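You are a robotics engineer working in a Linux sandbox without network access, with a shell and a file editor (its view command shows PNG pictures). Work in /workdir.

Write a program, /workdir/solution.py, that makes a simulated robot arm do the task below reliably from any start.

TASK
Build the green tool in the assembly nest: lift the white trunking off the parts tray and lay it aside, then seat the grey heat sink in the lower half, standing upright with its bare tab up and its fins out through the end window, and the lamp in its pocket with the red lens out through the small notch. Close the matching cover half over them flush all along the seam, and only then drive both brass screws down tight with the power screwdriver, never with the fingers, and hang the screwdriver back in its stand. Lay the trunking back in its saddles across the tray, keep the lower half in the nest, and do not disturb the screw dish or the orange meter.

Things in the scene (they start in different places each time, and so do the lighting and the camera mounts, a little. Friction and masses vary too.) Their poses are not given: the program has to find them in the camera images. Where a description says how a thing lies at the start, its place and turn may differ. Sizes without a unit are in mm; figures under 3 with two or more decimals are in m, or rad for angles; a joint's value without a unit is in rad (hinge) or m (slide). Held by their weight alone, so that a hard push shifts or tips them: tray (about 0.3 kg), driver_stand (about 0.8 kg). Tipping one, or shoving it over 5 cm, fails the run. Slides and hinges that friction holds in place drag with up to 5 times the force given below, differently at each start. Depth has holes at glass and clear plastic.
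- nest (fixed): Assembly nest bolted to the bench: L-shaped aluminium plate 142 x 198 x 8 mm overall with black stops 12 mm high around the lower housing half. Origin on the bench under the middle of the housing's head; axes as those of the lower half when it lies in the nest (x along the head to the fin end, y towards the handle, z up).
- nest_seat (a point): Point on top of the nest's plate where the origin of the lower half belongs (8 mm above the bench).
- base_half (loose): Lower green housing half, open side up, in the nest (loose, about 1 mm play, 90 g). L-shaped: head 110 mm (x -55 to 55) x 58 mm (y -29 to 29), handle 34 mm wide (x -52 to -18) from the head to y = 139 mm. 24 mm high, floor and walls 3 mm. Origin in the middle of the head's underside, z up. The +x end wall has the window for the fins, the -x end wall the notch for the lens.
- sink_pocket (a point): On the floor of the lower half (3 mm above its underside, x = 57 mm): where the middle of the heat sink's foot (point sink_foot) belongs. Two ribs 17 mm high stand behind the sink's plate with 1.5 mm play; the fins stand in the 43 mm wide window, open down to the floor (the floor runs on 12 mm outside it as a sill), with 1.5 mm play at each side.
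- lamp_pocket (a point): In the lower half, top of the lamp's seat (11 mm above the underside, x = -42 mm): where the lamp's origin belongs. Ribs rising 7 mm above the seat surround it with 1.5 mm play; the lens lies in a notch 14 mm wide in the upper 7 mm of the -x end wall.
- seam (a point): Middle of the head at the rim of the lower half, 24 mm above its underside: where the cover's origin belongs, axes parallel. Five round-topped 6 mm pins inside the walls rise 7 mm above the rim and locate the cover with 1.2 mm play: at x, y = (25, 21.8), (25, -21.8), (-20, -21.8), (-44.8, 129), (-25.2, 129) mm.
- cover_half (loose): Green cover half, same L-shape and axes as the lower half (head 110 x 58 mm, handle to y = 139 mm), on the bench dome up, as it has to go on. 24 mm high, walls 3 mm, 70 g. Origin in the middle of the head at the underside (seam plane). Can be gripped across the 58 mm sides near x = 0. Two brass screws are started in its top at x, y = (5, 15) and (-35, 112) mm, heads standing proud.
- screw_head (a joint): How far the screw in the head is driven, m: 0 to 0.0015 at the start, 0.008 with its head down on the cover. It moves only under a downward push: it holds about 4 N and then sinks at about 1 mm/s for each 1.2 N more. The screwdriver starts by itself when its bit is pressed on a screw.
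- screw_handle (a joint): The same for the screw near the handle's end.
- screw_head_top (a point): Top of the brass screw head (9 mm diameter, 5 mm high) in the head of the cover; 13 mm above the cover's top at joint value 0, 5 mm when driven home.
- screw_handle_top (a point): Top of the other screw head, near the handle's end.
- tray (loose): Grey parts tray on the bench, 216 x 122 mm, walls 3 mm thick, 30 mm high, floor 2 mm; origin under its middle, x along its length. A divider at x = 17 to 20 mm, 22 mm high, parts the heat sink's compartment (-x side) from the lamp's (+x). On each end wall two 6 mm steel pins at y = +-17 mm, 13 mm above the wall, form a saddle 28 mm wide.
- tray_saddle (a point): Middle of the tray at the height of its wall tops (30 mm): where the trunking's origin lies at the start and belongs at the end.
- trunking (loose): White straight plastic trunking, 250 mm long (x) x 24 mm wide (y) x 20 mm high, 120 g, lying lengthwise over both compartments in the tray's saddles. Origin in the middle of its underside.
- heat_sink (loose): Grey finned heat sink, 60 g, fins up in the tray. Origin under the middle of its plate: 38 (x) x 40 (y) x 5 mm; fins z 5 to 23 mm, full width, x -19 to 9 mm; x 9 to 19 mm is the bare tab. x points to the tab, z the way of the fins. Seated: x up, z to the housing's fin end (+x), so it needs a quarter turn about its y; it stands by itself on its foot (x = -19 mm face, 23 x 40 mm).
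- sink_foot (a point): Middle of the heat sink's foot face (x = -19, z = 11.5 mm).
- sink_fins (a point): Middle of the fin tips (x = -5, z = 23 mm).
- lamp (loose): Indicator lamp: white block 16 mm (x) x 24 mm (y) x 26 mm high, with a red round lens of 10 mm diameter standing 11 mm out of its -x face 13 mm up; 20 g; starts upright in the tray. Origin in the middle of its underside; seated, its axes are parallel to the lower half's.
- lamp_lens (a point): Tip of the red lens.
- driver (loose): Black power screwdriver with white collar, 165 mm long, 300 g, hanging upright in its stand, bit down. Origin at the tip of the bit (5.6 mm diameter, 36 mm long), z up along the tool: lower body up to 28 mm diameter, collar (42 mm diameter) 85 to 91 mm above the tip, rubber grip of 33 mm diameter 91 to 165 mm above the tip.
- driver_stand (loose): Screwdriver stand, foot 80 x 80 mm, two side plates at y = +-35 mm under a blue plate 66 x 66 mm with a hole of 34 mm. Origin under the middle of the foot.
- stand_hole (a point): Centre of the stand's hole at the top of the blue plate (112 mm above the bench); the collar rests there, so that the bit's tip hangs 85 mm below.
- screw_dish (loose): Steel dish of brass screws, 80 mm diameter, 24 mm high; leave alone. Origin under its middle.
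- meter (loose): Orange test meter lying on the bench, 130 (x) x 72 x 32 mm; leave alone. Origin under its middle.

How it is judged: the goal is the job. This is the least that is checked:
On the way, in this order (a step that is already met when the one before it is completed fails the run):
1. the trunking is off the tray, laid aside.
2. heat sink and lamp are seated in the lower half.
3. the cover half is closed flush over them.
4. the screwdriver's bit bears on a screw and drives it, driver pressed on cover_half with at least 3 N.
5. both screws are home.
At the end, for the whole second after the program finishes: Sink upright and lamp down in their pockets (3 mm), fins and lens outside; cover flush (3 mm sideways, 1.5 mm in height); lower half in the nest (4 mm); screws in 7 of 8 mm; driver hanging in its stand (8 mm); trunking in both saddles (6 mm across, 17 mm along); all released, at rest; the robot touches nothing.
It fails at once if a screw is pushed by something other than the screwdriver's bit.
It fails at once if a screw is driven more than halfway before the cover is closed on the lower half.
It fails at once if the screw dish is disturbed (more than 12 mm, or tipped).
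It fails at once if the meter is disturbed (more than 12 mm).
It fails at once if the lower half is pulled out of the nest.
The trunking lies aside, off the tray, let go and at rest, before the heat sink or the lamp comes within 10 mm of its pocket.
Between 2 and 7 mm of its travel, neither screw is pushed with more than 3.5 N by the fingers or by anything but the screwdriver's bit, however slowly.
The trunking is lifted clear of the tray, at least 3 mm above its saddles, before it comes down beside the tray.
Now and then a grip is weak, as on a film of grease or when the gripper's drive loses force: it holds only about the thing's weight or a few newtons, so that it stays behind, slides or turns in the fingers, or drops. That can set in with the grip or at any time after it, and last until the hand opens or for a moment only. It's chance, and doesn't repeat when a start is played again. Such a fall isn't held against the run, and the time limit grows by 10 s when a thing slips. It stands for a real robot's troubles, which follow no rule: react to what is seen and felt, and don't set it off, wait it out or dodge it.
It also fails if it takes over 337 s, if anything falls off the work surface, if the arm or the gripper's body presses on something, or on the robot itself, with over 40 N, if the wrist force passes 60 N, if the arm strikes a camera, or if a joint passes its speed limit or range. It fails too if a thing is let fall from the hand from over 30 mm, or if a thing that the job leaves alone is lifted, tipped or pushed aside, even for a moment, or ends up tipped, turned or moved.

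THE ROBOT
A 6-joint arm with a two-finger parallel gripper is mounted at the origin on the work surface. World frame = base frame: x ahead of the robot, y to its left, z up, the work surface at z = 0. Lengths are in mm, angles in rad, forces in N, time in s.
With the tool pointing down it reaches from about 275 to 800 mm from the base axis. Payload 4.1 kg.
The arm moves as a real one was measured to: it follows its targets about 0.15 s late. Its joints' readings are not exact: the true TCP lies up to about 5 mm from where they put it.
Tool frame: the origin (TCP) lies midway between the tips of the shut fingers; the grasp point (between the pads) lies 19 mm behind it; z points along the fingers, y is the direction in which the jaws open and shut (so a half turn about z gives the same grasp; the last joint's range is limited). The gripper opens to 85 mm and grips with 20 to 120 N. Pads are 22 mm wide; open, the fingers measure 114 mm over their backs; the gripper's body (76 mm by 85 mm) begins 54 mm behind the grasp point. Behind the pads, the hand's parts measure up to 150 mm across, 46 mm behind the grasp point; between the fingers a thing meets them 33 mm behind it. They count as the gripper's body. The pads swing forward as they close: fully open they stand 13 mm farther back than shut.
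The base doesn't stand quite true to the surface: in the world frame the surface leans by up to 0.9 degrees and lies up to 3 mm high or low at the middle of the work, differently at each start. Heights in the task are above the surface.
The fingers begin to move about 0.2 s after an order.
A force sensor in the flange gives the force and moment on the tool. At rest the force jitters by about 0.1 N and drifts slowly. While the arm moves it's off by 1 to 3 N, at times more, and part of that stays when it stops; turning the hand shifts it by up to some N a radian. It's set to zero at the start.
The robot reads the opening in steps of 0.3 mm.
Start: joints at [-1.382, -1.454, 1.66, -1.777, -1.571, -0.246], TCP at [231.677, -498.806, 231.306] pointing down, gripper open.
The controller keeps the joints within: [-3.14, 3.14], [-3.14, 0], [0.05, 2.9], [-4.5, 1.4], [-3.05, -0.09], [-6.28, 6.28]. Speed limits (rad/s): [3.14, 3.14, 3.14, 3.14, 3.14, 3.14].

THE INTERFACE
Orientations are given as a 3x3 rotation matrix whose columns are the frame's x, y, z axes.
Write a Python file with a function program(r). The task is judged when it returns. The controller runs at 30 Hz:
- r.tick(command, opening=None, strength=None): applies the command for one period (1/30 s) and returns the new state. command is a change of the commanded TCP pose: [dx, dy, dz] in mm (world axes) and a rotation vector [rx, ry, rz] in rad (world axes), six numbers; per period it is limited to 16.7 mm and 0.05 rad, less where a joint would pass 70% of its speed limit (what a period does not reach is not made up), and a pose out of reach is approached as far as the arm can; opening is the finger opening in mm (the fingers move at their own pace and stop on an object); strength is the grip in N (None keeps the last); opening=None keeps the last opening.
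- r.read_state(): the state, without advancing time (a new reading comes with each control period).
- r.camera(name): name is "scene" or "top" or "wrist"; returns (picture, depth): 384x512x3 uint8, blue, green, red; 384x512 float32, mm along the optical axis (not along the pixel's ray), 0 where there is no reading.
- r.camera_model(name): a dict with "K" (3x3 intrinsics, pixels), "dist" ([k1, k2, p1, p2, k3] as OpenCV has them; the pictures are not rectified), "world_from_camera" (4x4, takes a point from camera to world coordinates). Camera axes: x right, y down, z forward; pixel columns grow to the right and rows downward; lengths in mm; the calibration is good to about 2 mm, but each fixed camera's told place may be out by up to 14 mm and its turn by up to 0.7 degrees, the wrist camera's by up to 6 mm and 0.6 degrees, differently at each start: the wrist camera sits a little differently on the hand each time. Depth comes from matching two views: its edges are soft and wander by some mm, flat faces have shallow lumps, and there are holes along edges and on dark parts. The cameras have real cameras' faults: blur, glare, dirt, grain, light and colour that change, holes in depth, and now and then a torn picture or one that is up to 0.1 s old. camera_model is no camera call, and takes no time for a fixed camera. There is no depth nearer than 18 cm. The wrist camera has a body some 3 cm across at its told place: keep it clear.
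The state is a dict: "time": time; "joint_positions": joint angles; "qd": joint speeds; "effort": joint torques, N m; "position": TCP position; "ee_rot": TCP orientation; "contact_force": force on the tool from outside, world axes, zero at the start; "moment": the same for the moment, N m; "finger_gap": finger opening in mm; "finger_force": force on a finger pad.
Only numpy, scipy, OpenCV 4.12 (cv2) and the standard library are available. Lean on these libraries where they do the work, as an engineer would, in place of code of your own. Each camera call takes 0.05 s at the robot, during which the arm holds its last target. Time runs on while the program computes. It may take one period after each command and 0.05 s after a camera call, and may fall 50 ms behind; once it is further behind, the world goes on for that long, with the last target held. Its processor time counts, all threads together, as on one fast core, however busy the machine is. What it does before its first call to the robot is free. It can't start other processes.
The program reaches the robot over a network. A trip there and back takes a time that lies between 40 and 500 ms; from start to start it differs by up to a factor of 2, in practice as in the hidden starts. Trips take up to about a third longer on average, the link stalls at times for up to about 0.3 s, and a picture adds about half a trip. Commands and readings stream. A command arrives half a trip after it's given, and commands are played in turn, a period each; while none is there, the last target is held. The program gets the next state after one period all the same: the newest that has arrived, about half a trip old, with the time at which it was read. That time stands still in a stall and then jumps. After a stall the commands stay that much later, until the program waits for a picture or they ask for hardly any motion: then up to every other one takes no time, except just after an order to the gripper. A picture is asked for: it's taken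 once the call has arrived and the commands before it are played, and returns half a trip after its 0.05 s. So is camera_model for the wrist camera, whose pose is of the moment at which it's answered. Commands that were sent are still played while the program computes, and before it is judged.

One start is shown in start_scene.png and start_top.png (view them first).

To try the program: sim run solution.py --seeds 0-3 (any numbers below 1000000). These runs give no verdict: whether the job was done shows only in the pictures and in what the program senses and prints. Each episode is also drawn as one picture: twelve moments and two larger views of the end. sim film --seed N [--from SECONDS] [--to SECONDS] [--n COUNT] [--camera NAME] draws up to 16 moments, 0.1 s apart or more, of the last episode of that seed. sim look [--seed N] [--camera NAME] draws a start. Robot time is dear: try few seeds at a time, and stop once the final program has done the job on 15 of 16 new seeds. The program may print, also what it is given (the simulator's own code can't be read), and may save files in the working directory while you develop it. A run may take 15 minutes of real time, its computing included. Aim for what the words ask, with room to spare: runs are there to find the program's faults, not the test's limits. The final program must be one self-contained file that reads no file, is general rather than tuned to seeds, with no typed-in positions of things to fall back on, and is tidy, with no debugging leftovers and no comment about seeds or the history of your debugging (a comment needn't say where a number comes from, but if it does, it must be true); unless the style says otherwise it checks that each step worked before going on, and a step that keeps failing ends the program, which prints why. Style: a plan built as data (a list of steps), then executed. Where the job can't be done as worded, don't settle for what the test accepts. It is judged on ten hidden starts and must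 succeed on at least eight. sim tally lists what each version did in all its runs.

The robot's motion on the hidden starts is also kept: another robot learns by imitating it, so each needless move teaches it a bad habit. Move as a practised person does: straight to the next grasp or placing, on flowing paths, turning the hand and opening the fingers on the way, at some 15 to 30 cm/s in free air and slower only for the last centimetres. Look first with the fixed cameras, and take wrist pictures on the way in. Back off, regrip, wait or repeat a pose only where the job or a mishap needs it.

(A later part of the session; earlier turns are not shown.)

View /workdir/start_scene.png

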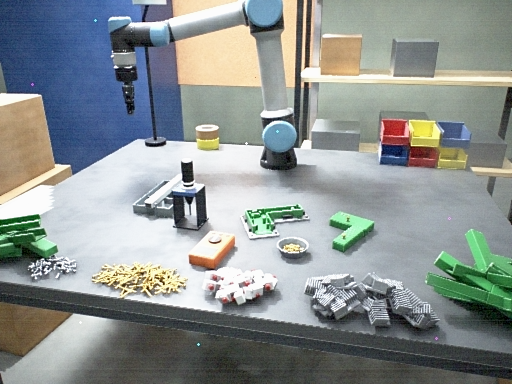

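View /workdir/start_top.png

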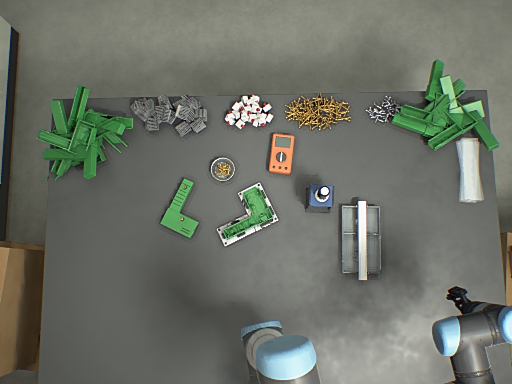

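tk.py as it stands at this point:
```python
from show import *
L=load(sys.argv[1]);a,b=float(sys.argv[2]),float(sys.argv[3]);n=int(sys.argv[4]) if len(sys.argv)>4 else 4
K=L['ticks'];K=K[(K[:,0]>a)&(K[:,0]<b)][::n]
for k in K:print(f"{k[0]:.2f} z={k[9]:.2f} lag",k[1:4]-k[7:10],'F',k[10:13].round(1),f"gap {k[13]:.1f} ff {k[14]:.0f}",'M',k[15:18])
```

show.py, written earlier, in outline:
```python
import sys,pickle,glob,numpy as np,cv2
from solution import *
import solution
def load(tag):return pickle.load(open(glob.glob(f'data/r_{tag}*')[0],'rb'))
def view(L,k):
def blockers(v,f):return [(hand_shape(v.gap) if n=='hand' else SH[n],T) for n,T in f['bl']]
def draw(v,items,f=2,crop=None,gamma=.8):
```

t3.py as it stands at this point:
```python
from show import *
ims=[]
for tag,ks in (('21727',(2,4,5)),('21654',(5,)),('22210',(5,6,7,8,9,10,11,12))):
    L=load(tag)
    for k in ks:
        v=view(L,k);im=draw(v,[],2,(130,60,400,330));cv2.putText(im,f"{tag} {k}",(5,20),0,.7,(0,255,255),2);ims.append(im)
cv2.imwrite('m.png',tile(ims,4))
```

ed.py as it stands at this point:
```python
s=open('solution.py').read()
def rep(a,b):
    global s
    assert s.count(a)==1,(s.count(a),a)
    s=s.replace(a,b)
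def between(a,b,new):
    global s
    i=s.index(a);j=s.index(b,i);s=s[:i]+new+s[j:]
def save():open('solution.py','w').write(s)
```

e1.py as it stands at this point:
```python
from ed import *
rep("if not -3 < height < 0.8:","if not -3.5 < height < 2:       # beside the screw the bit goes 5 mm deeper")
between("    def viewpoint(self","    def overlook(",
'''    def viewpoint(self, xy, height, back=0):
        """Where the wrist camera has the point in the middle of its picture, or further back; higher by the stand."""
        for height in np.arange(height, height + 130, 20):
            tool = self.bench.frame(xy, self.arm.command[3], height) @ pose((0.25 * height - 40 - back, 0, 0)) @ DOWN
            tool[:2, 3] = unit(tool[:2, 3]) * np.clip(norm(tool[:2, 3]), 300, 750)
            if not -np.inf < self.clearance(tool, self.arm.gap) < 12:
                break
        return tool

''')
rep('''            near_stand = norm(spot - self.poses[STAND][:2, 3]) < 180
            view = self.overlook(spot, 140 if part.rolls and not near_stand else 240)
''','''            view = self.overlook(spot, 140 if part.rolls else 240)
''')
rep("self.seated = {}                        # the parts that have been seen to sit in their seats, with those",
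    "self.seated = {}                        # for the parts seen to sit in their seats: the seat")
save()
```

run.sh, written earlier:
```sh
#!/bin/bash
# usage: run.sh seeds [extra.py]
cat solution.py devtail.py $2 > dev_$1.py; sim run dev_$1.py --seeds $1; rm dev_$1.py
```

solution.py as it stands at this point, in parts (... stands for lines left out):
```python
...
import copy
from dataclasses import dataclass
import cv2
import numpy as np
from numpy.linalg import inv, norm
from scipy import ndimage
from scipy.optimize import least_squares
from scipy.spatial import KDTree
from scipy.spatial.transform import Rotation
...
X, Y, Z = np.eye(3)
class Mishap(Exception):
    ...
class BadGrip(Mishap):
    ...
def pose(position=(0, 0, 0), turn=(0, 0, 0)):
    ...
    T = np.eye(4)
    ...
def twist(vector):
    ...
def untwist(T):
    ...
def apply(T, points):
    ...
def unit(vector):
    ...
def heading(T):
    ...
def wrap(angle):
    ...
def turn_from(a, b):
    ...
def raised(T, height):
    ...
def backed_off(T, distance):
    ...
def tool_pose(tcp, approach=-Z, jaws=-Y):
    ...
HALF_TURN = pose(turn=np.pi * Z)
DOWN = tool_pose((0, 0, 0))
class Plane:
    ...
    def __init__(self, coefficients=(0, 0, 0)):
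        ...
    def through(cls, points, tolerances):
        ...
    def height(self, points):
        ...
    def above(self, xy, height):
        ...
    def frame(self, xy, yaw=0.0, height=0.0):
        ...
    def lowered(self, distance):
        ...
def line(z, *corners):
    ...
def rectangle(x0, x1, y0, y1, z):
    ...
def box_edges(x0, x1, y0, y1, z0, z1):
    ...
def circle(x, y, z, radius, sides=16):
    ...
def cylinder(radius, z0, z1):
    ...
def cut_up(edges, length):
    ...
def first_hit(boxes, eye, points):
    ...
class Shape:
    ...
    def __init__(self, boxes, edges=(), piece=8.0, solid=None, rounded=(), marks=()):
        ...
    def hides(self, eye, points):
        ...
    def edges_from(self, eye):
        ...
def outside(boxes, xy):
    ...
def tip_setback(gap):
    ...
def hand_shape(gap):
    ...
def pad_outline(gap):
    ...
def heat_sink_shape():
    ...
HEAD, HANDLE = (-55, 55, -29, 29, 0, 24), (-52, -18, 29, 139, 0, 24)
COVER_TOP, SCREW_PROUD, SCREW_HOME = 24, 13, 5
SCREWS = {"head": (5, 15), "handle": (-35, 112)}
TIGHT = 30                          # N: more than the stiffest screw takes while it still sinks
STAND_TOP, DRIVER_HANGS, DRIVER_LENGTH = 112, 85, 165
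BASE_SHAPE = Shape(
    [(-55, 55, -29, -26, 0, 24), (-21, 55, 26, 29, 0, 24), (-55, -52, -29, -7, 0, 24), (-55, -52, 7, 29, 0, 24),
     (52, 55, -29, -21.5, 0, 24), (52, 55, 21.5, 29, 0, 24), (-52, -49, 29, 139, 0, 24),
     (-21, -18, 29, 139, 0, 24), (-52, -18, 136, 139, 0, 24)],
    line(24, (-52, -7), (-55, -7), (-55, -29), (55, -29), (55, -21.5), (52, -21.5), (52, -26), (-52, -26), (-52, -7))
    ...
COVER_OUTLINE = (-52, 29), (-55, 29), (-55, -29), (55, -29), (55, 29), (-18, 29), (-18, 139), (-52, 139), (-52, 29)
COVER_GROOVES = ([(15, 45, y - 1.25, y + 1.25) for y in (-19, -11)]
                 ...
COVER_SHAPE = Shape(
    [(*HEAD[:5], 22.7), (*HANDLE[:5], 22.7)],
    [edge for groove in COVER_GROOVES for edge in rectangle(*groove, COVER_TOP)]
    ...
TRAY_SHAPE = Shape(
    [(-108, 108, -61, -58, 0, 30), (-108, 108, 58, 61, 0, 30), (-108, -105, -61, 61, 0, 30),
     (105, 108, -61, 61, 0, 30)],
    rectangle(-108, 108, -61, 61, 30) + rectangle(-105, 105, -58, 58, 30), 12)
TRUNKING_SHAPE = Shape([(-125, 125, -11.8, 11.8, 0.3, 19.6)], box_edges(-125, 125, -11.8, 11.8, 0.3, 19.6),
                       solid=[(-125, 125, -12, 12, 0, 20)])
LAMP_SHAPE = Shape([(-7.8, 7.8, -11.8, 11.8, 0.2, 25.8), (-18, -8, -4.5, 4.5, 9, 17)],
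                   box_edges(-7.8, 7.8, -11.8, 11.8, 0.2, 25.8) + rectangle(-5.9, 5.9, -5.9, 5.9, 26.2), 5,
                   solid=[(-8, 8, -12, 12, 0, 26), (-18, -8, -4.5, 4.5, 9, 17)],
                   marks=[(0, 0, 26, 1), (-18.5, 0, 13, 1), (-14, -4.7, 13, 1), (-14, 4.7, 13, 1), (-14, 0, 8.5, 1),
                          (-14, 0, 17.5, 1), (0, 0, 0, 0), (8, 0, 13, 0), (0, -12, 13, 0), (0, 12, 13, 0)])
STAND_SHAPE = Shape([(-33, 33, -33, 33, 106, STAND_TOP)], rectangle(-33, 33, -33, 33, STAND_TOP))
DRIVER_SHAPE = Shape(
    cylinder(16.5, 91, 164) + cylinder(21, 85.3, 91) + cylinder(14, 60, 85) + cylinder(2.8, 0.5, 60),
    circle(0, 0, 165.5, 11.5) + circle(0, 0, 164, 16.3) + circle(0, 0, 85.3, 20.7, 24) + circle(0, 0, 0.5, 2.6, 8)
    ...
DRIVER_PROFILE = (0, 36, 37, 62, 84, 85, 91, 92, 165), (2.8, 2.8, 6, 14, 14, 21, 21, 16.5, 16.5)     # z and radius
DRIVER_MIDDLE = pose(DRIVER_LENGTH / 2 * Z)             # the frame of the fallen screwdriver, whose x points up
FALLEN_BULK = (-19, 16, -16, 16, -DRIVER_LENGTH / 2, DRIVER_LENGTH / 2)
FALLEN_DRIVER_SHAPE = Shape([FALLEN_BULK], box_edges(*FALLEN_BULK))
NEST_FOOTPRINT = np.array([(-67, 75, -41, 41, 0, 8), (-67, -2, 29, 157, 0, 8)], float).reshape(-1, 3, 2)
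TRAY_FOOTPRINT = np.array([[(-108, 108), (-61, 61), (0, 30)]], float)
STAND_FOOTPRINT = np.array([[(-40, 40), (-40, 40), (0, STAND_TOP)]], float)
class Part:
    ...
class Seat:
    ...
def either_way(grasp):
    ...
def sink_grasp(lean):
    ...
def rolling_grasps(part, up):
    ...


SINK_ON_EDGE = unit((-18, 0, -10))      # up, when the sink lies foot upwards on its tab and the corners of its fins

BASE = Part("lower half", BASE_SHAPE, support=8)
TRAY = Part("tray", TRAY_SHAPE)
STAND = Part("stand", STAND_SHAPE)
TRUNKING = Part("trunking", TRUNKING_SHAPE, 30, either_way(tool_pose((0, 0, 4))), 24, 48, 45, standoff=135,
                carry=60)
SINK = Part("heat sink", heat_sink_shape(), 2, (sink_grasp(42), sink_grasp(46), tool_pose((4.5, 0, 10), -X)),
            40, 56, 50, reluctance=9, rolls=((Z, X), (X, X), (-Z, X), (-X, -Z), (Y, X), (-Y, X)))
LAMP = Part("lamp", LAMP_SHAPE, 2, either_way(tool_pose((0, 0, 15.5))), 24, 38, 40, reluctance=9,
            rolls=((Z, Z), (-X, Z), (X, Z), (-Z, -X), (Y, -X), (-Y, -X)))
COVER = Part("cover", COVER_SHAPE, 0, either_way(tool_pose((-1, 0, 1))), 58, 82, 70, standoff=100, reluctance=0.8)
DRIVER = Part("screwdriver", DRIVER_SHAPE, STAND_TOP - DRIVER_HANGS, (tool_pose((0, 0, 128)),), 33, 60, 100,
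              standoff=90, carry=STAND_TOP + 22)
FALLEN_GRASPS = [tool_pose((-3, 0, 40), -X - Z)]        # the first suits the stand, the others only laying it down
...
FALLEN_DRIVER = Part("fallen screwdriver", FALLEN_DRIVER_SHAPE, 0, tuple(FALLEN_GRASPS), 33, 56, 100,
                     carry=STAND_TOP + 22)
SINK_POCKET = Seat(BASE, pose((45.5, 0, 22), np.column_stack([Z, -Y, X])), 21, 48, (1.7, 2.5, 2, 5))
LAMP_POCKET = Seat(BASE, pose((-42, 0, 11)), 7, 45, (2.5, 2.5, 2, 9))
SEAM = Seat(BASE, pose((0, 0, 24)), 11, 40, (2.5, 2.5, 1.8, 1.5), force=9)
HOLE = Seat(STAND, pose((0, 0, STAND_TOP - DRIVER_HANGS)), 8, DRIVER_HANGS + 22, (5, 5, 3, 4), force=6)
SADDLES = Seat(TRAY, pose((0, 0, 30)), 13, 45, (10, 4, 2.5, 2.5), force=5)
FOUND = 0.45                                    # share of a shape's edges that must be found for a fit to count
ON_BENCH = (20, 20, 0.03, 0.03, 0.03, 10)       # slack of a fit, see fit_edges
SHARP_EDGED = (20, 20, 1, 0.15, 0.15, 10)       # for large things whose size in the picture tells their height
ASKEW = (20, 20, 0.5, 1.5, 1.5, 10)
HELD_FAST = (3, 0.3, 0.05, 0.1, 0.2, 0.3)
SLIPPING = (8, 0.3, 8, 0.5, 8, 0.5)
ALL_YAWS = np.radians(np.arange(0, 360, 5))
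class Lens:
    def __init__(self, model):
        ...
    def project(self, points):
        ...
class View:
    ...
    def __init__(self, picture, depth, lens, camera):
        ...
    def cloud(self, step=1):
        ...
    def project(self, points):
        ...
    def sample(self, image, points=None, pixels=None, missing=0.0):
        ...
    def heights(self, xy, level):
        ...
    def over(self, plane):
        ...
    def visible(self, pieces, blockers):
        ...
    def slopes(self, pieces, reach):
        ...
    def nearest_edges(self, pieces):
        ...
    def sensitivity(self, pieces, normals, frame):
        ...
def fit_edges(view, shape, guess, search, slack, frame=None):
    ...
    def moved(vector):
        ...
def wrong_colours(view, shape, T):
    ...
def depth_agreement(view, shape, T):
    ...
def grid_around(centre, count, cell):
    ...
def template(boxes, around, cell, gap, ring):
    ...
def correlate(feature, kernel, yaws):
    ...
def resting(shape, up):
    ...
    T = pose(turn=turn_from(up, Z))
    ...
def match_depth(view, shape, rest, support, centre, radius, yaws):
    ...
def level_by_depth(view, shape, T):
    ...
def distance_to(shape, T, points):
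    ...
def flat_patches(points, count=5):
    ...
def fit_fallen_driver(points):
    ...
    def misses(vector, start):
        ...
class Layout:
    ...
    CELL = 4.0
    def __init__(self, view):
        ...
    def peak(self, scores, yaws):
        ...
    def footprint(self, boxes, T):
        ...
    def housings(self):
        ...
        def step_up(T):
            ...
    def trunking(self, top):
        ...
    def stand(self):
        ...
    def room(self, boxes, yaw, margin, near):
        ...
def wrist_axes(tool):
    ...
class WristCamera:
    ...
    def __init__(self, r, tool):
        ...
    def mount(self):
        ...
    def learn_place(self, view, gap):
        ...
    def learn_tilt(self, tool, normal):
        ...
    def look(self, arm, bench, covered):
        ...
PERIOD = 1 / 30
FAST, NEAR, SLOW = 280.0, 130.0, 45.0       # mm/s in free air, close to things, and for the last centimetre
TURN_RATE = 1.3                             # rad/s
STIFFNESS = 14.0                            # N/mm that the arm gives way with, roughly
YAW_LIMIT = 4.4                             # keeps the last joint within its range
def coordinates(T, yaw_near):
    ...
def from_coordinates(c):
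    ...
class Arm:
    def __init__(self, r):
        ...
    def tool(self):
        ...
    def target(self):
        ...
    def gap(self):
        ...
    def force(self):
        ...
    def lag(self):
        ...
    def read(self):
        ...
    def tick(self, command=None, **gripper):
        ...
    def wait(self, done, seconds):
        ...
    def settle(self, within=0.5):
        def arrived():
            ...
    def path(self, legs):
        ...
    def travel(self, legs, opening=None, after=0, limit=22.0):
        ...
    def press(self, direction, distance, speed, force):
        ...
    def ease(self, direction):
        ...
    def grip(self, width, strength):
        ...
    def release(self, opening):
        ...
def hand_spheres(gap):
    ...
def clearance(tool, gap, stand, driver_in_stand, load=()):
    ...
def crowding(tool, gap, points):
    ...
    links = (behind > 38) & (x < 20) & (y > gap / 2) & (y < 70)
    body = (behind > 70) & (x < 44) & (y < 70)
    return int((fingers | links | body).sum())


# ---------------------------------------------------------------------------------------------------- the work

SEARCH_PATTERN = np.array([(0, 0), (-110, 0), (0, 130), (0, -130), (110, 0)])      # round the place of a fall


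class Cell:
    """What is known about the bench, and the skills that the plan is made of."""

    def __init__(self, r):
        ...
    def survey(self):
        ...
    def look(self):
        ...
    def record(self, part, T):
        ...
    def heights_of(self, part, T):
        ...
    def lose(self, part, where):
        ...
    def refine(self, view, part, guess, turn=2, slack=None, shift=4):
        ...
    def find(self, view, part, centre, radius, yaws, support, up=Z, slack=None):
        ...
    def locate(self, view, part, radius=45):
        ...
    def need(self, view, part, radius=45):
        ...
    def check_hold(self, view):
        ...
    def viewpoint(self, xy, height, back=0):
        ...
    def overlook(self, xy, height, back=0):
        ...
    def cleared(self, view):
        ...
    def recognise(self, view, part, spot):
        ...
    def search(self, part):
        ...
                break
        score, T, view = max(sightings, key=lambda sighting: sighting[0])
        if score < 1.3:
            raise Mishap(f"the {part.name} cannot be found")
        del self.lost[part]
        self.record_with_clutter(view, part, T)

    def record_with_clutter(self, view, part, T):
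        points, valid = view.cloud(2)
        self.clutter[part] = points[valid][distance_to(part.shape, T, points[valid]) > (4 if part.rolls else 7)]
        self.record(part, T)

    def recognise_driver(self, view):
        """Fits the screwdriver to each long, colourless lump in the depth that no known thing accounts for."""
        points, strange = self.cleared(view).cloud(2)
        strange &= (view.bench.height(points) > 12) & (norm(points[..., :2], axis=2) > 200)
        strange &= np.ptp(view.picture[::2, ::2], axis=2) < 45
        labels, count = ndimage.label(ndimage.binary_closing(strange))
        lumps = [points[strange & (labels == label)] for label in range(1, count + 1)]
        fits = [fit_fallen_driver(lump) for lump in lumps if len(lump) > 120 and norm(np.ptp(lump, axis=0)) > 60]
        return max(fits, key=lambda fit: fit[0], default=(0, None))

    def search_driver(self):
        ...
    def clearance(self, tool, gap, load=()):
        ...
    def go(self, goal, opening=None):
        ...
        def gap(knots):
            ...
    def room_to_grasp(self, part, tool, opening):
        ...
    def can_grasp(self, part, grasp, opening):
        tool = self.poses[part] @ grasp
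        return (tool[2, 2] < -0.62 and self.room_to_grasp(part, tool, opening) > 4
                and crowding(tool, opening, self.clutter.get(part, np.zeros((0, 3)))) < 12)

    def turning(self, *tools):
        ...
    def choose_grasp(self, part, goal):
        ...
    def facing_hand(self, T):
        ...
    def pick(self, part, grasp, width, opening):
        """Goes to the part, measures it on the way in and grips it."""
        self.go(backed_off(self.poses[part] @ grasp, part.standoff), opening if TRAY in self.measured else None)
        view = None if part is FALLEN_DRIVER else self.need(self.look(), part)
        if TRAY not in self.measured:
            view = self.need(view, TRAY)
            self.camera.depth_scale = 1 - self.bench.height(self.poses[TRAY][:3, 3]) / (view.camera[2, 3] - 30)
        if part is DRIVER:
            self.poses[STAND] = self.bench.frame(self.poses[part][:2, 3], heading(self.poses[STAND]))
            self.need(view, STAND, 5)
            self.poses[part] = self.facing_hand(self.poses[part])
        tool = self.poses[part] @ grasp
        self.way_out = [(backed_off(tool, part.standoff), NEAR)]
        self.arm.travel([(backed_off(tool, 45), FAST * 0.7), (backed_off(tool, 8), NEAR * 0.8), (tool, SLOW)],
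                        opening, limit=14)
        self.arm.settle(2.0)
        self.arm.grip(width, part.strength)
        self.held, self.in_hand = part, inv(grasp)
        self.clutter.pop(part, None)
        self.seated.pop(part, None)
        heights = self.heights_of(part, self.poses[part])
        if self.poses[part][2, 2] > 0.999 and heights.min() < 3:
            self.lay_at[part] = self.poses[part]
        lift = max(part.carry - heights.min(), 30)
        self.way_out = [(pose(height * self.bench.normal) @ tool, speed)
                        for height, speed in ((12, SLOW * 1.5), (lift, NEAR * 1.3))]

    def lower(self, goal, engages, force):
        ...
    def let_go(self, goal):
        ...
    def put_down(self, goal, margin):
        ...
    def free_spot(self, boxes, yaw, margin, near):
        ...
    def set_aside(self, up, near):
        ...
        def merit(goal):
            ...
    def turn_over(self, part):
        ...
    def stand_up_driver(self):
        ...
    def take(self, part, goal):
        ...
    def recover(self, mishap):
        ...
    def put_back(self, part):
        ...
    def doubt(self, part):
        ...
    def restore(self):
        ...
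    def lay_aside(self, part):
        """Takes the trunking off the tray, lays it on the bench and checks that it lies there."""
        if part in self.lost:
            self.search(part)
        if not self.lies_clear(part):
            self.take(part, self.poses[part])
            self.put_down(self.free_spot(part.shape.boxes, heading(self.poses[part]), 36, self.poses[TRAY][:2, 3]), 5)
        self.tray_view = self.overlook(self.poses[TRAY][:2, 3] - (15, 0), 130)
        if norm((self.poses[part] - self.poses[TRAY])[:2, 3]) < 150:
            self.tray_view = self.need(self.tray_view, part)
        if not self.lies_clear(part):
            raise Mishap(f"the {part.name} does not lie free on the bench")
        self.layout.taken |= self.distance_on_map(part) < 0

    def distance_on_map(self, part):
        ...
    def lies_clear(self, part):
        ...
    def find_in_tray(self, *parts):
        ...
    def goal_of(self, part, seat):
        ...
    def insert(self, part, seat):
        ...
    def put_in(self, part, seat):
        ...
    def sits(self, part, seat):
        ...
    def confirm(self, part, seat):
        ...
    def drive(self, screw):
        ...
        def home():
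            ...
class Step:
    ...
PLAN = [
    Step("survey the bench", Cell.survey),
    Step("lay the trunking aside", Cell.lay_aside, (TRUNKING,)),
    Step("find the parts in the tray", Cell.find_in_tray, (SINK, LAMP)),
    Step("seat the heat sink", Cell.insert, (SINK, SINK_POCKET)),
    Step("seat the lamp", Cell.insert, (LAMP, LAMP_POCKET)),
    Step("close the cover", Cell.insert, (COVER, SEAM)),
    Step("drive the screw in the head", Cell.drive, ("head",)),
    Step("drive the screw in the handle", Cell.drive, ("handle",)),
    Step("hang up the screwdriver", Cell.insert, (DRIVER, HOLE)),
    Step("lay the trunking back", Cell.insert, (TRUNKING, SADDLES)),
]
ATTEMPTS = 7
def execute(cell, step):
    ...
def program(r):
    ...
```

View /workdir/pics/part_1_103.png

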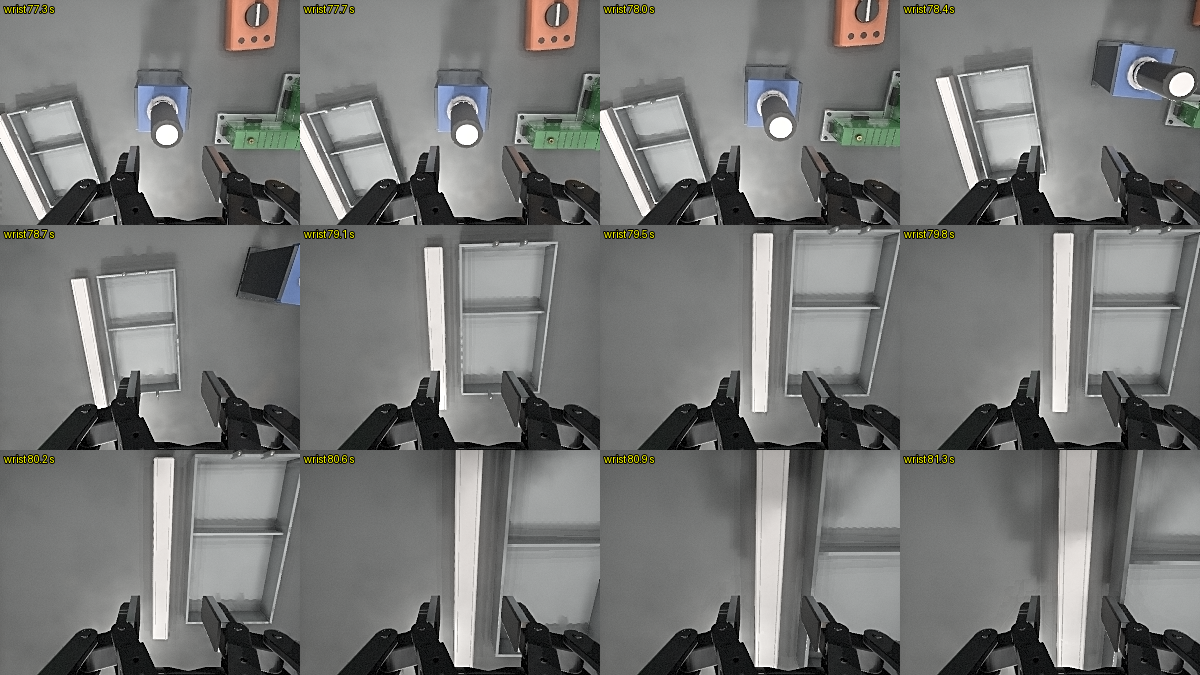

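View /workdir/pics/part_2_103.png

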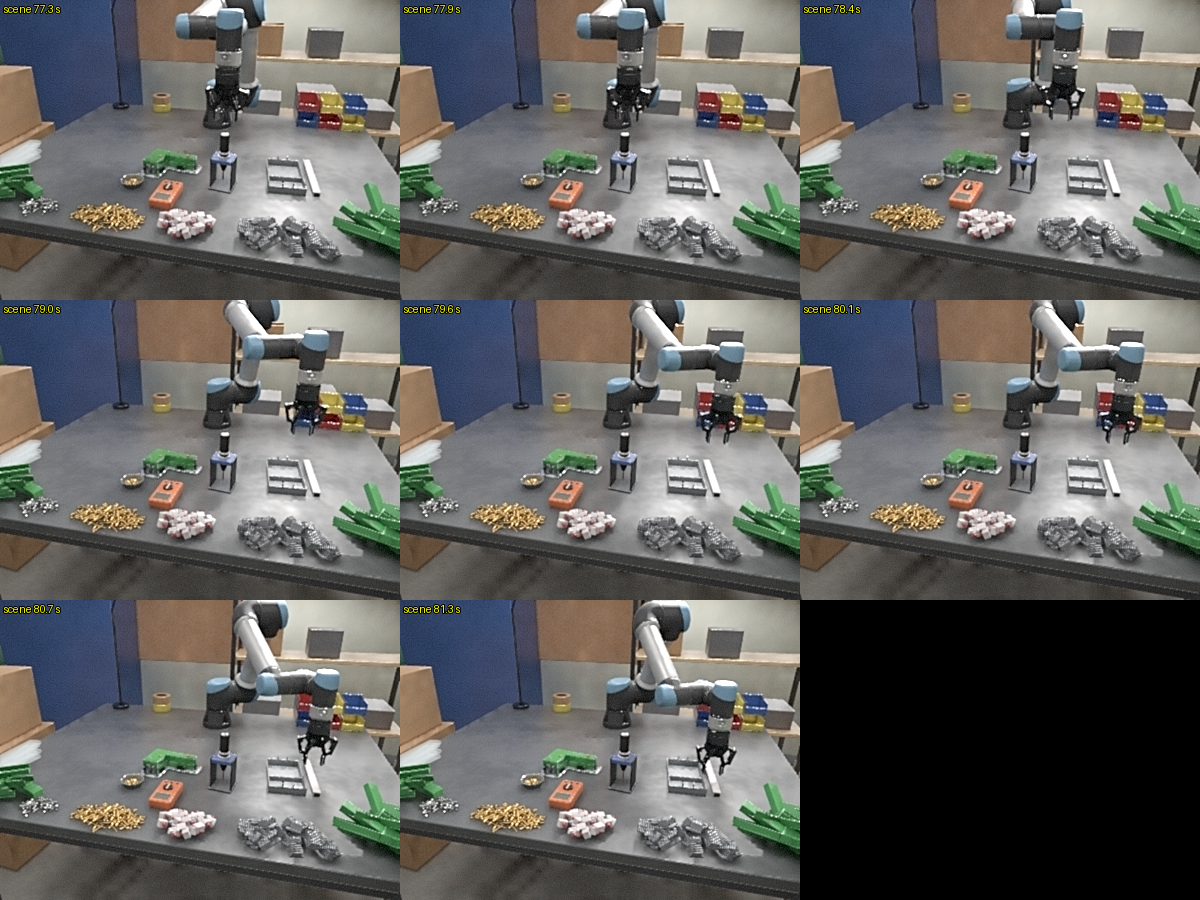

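```bash
cd /workdir && cat > xf.py <<'E'
def _u(c):c.go(raised(c.facing_hand(c.poses[STAND]),235)@DOWN)
PLAN[3:]=[Step('u',_u),PLAN[-1]]
E
./run.sh 103 xf.py | tee o1.txt; t=$(grep -o "log [0-9]*" o1.txt | cut -c5-); python3 show.py $t | cut -c1-150 | awk '$1>12.9'; python3 tk.py $t 16 21 3
```

```text
seed 103: stopped at 17.96 s: the force at the wrist passed 60 N (17.96 s, 0.66 s of it while the program computed)
  peaks (forces smoothed over 0.04 s; joint_speed as a share of its limit): {'wrist_N': 61.04, 'joint_speed': 0.24}
  printed:
       0.8 s  done: survey the bench
      12.6 s  done: lay the trunking aside
      12.6 s  done: find the parts in the tray
      14.3 s  done: u
    log 24015_988_977 real 92
seed 103 drawn, picture: /workdir/pics/film_49_103.png
1 run
  14.3 go -> None gap 40.0
  16.0 go -> None gap 47.9
  16.6 look 4 tcp [488.72 429.67 139.57] normal [-0.5  -0.11] z0 0.9 tilt [ 0.   -0.04] shift [-2.38  2.83 -0.24  0.21]
  16.6    fit trunking q=0.87 moved [-0.02  0.73 -0.01 -0.01 -0.01  0.  ] at [489.73 430.53   0.91] 3.9
16.02 z=151.98 lag [ -9.03  19.09 -12.41] F [-0.9  2.4 -1.3] gap 47.9 ff 0 M [0.22 0.08 0.02]
16.12 z=144.51 lag [-3.51  7.64 -4.94] F [-2.1  3.7 -1. ] gap 47.9 ff 0 M [0.22 0.09 0.02]
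16.23 z=140.98 lag [-0.97  2.34 -1.41] F [-1.4  2.8 -0.3] gap 47.9 ff 0 M [0.15 0.07 0.01]
16.32 z=139.91 lag [-0.22  0.61 -0.34] F [-1.3  2.  -0.1] gap 47.9 ff 0 M [ 0.09  0.04 -0.  ]
16.66 z=139.57 lag [-0.    0.01 -0.03] F [-1.4  1.4  0.2] gap 47.9 ff 0 M [ 0.07  0.04 -0.  ]
16.77 z=139.57 lag [ 0.01  0.01 -1.39] F [-1.1  1.5  0.3] gap 47.9 ff 0 M [ 0.07  0.04 -0.01]
16.87 z=139.54 lag [ 0.04  0.07 -7.67] F [-1.5  2.   0. ] gap 47.9 ff 0 M [ 0.08  0.04 -0.01]
16.97 z=138.78 lag [  0.09   0.14 -20.2 ] F [-1.5  1.9  0.2] gap 47.9 ff 0 M [ 0.08  0.05 -0.01]
17.07 z=135.10 lag [  0.13   0.23 -34.76] F [-1.6  2.2  0.4] gap 47.9 ff 0 M [ 0.09  0.06 -0.  ]
17.17 z=125.92 lag [  0.07   0.24 -45.01] F [-0.9  1.9  0.6] gap 47.9 ff 0 M [0.11 0.05 0.  ]
17.27 z=110.99 lag [  0.06   0.23 -48.24] F [-0.7  1.6  0.1] gap 47.9 ff 0 M [0.09 0.04 0.  ]
17.37 z=92.90 lag [  0.07   0.19 -45.41] F [-1.2  1.1  0.2] gap 47.9 ff 0 M [0.11 0.05 0.  ]
17.47 z=74.43 lag [  0.1    0.13 -39.11] F [-1.3  1.6 -0.8] gap 47.9 ff 0 M [ 0.1   0.06 -0.01]
17.57 z=57.67 lag [  0.16   0.08 -32.66] F [-1.1  2.   0.3] gap 47.9 ff 0 M [ 0.08  0.06 -0.01]
17.67 z=43.65 lag [  0.18   0.06 -27.37] F [-0.5  2.4 -1. ] gap 47.9 ff 0 M [0.11 0.04 0.01]
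17.77 z=32.01 lag [  0.16   0.05 -22.01] F [-0.7  2.1 -0.2] gap 47.9 ff 0 M [0.1  0.03 0.01]
17.87 z=22.20 lag [  0.13   0.04 -15.68] F [-1.6  3.2 -1. ] gap 47.9 ff 0 M [0.12 0.05 0.  ]
```

```bash
cd /workdir && cat > t3.py <<'E'
from show import *
L=load('24015');ims=[]
P={f['name']:f['T'] for f in L['fits'] if f['k']==3}
for k in (3,4):
    v=view(L,k);ims.append(draw(v,[(TRAY_SHAPE,P['tray'],[]),(TRUNKING_SHAPE,P['trunking'],[])],2))
    p,ok=v.cloud();h=np.clip(v.bench.height(p),0,60)*4*ok;im=cv2.applyColorMap(h.astype(np.uint8),cv2.COLORMAP_JET);im[~ok]=0;ims.append(cv2.resize(im,None,fx=2,fy=2))
cv2.imwrite('m.png',tile(ims,2));print(untwist(inv(P['tray'])@P['trunking']));print(L['ticks'][-8:,[0,3,9,10,11,12,15,16,17]])
E
python3 t3.py
```

```text
[-19.19  94.95  -0.12   0.02  -0.02  -0.42]
[[17.67 16.28 43.65 -0.51  2.43 -0.99  0.11  0.04  0.01]
 [17.7  13.87 39.54 -0.74  2.47 -0.6   0.11  0.03  0.02]
 [17.73 11.77 35.68 -0.45  2.77 -0.04  0.11  0.02  0.02]
 [17.77  9.99 32.01 -0.74  2.06 -0.24  0.1   0.03  0.01]
 [17.8   8.54 28.55 -1.18  2.48 -0.02  0.11  0.02  0.02]
 [17.83  7.39 25.27 -1.49  2.62 -0.57  0.1   0.04  0.  ]
 [17.87  6.53 22.2  -1.61  3.21 -1.03  0.12  0.05  0.  ]
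 [17.87  6.53 22.2  -1.61  3.21 -1.03  0.12  0.05  0.  ]]
```

View /workdir/m.png

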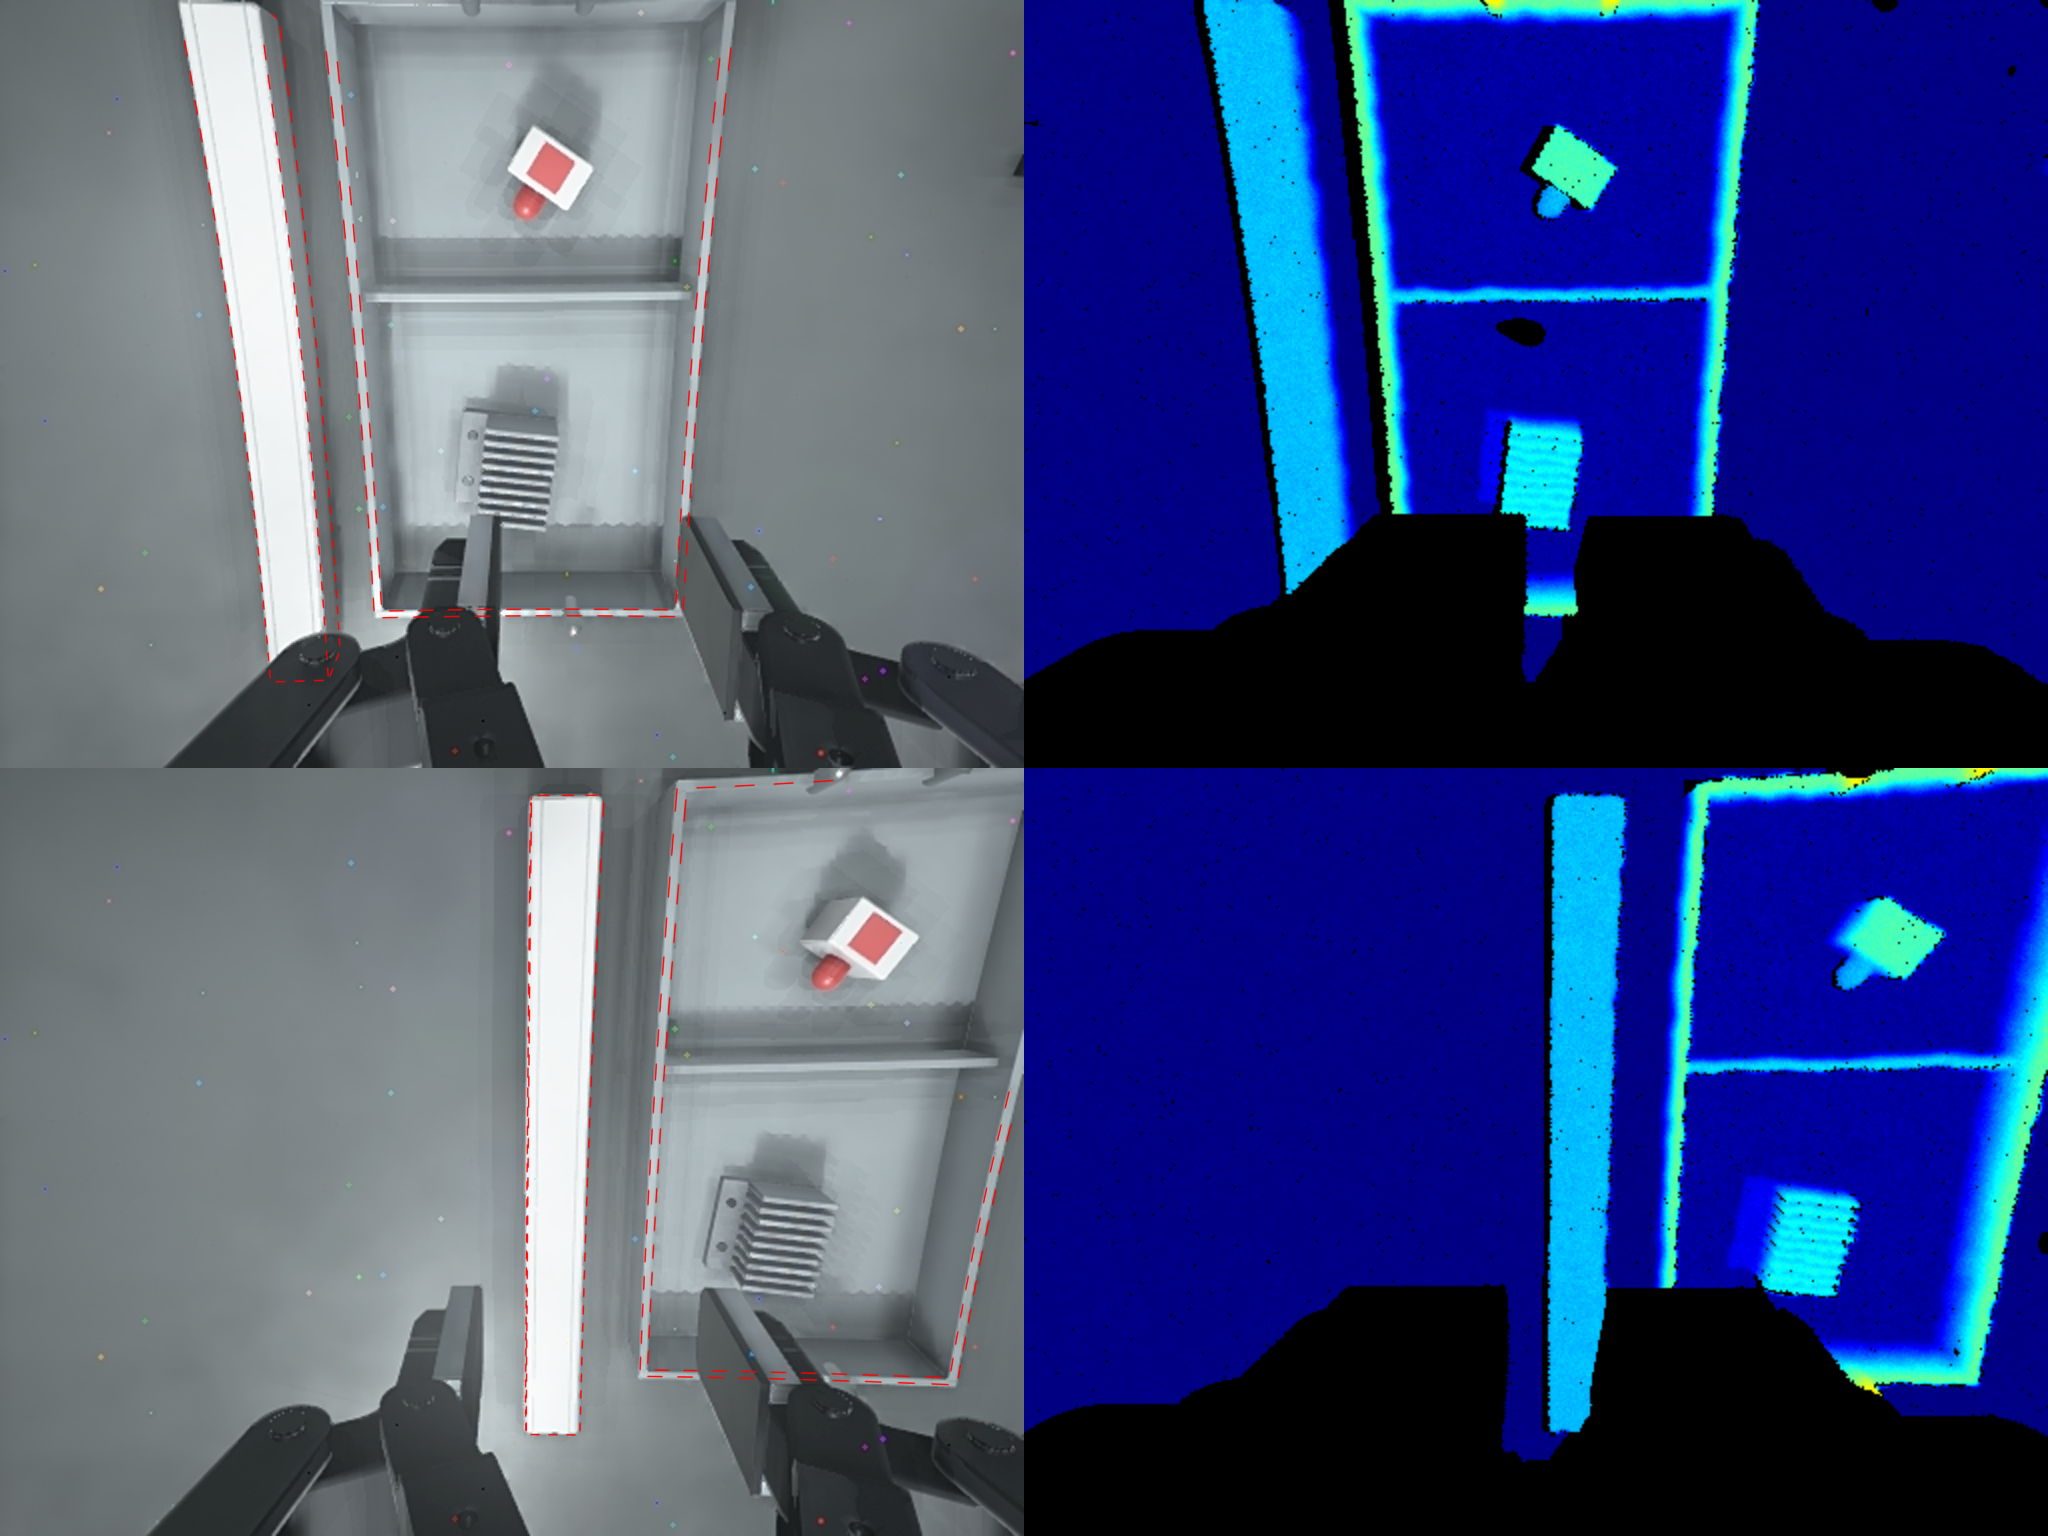

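```bash
cd /workdir && python3 show.py 24015 | cut -c1-150 | awk '$1>4 && $1<13'; cat > t3.py <<'E'
from show import *
L=load('24015');v=view(L,0);lay=Layout(v);T=lay.trunking(50);print(T[:3,3],np.degrees(heading(T)))
im=cv2.applyColorMap(np.clip(lay.heights*4,0,255).astype(np.uint8),cv2.COLORMAP_JET);t=lay.taken|(lay.footprint(TRAY_FOOTPRINT,T)<0)
im2=np.dstack([lay.taken*255,t*255,t*255]).astype(np.uint8)
cv2.imwrite('m.png',cv2.resize(np.vstack([im[::-1,::-1],im2[::-1,::-1]]),None,fx=3,fy=3,interpolation=0))
E
python3 t3.py
```

```text
   4.5 go -> None gap 85.4
   5.0    fit pads q=0.94 moved [-0.06 -0.04  0.09 -0.   -0.   -0.06] at [-2.41  2.81 -0.2 ] 0.2
   5.0 look 2 tcp [507.99 343.99 168.99] normal [-0.47 -0.05] z0 0.1 tilt [ 0.02 -0.09] shift [-2.38  2.83 -0.24  0.21]
   5.0    depth trunking [0.84] up [0. 0. 1.]
   5.0    fit trunking q=0.90 moved [ 1.07 -1.44 -0.01 -0.01 -0.   -0.63] at [509.18 322.65  30.1 ] 3.9
   5.0    depth tray [0.56] up [0. 0. 1.]
   5.0    fit tray q=0.97 moved [-0.69 -1.44  0.59 -0.02 -0.02 -0.68] at [516.6  323.15   0.75] 3.8
   7.3 grip -> None gap 22.9
   8.4 go -> None gap 22.0
  10.3 press -> True gap 22.0
  10.4 lower -> 13.099279343821296 gap 22.0
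  10.8 release -> None gap 36.6
  12.0 go -> None gap 40.0
  12.6 look 3 tcp [494.12 322.66 129.97] normal [-0.45 -0.05] z0 0.5 tilt [ 0.01 -0.09] shift [-2.38  2.83 -0.24  0.21]
  12.6    fit trunking q=0.68 moved [ 0.56 -0.88 -0.    0.01  0.    0.07] at [489.8  429.81   0.58] 3.9
  12.6    fit tray q=0.36 moved [ 0.22  2.64 -0.62 -0.04 -0.02  0.85] at [516.65 325.81   0.67] 4.7
  12.6    depth tray [0.44] up [0. 0. 1.]
  12.6    fit tray q=0.91 moved [ 1.49 -0.67 -0.46 -0.01  0.02  0.53] at [516.14 336.58   0.84] 4.4
  12.6    depth heat sink [0.76 0.55 0.76 0.55] up [0. 0. 1.]
  12.6    fit heat sink q=0.79 moved [ 0.8  -2.65 -0.    0.    0.    2.4 ] at [463.43 332.01   2.29] -92.6
  12.6    fit heat sink q=0.87 moved [-0.88  2.21 -0.   -0.    0.    2.6 ] at [463.86 341.9    2.3 ] 87.6
  12.6    depth lamp [0.83 0.57 0.57 0.57] up [0. 0. 1.]
  12.6    fit lamp q=0.99 moved [-0.38 -1.06  0.   -0.    0.   -3.33] at [577.35 333.78   3.19] -28.3
[508. 344.   0.] 3.0000000000000004
```

```bash
cd /workdir && cat > e1.py <<'E'
from ed import *
rep("standoff=135,\n                carry=60)","standoff=135,\n                carry=80)")
rep("heading(self.poses[part]), 36, self.poses[TRAY]","heading(self.poses[part]), 44, self.poses[TRAY]")
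between("    def record_with_clutter(","    def recognise_driver(",
'''    def record_with_clutter(self, view, part, T):
        self.record(part, T)
        self.clutter[part] = self.points_around(view, part)

    def points_around(self, view, part):
        points, valid = view.cloud(2)
        return points[valid][distance_to(part.shape, self.poses[part], points[valid]) > (4 if part.rolls else 7)]

''')
rep('''        tool = self.poses[part] @ grasp
        self.way_out = [(backed_off(tool, part.standoff), NEAR)]
''','''        tool = self.poses[part] @ grasp
        around = self.points_around(view, part) if view else self.clutter[part]
        opening = min(np.linspace(opening, width + 7, 4), key=lambda gap: max(crowding(tool, gap, around), CROWDED))
        self.way_out = [(backed_off(tool, part.standoff), NEAR)]
''')
rep("np.zeros((0, 3)))) < 12)","np.zeros((0, 3)))) < CROWDED)")
rep('''SEARCH_PATTERN = ''','''CROWDED = 12                # depth points in the hand's way that are more than noise
SEARCH_PATTERN = ''')
save()
E
python3 e1.py; cat > t6.py <<'E'
from show import *
PARTS={p.name:p for p in (TRUNKING,SINK,LAMP,COVER,DRIVER)}
for tag in ('24015','23150','23152','23082','23072','21904','19242','19248','19389','19449'):
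    L=load(tag);K=L['ticks'];out=[]
    for e in L['ev']:
        if 'grip ->' in e or (tag=='24015' and e.startswith('  16.6 look')):
            t=float(e.split()[0]);k=max(i for i,V in enumerate(L['views']) if V['t']<t+.06);v=view(L,k)
            f=[f for f in L['fits'] if f['k']==k and f['name'] in PARTS][-1];p=PARTS[f['name']]
            tool=from_coordinates(K[K[:,0]<t][-1,1:7]) if 'grip' in e else f['T']@p.grasps[0]
            c=Cell.__new__(Cell);c.poses={p:f['T']};a=c.points_around(v,p)
            out.append(f"{p.name[:5]} {[crowding(tool,g,a) for g in np.linspace(p.opening,p.width+7,4)]}")
    print(tag,*out)
E
python3 t6.py
cat > t7.py <<'E'
from show import *
for tag in ('23150','23152','23082','23072','19242','19248'):
    L=load(tag);K=L['ticks'];t=float([e for e in L['ev'] if 'grip ->' in e][0].split()[0]);k=K[(K[:,0]>t)&(K[:,0]<t+1.6)]
    d=norm(k[:,7:9]-k[0,7:9],axis=1);print(tag,'lift',(k[:,3].max()-k[0,9]).round(),'z at 2 mm sideways',np.interp(2,np.maximum.accumulate(d),k[:,9]-k[0,9]).round(1))
E
python3 t7.py
```

```text
24015 trunk [0, 0, 0, 0] trunk [57, 53, 21, 0]
23150 trunk [0, 0, 0, 0] heat  [0, 0, 0, 0] heat  [0, 0, 0, 0] lamp [0, 0, 0, 0] cover [0, 0, 0, 0] screw [0, 0, 0, 0] trunk [0, 0, 0, 0]
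23152 trunk [0, 0, 0, 0] heat  [0, 0, 0, 0] lamp [0, 0, 0, 0] cover [0, 0, 0, 0] screw [0, 0, 0, 0] screw [0, 0, 0, 0] trunk [0, 0, 0, 0]
23082 trunk [0, 0, 0, 0] heat  [0, 0, 0, 0] lamp [0, 0, 0, 0] cover [0, 0, 0, 0] screw [0, 0, 0, 0] trunk [0, 0, 0, 0]
23072 trunk [0, 0, 0, 0] heat  [0, 0, 0, 0] lamp [0, 0, 0, 0] cover [0, 0, 0, 0] screw [0, 0, 0, 0] trunk [0, 0, 0, 0]
21904 trunk [0, 0, 0, 0] heat  [0, 0, 0, 0] lamp [0, 0, 0, 0] lamp [0, 2, 2, 2] lamp [0, 0, 0, 0] cover [0, 0, 0, 0]
19242 trunk [0, 0, 0, 0] heat  [0, 0, 0, 0] lamp [0, 0, 0, 0] cover [0, 0, 0, 0] screw [0, 0, 0, 0] trunk [0, 0, 0, 0]
19248 trunk [0, 0, 0, 0] heat  [0, 0, 0, 0] lamp [0, 0, 0, 0] cover [0, 0, 0, 0] screw [0, 0, 0, 0] trunk [0, 0, 0, 0]
19389 trunk [0, 0, 0, 0] trunk [0, 0, 0, 0] trunk [0, 0, 0, 0] heat  [0, 0, 0, 0] lamp [0, 0, 0, 0] cover [0, 0, 0, 0] screw [0, 0, 0, 0] trunk [0, 0, 0, 0]
19449 trunk [0, 0, 0, 0] heat  [0, 0, 0, 0] lamp [0, 0, 0, 0] cover [0, 0, 0, 0] cover [0, 0, 0, 0] screw [0, 0, 0, 0] trunk [0, 0, 0, 0] trunk [0, 0, 0, 0] trunk [0, 0, 0, 0]
23150 lift 30.0 z at 2 mm sideways 12.8
23152 lift 30.0 z at 2 mm sideways 12.6
23082 lift 29.0 z at 2 mm sideways 11.7
23072 lift 30.0 z at 2 mm sideways 12.3
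19242 lift 39.0 z at 2 mm sideways 17.8
19248 lift 39.0 z at 2 mm sideways 18.2
```

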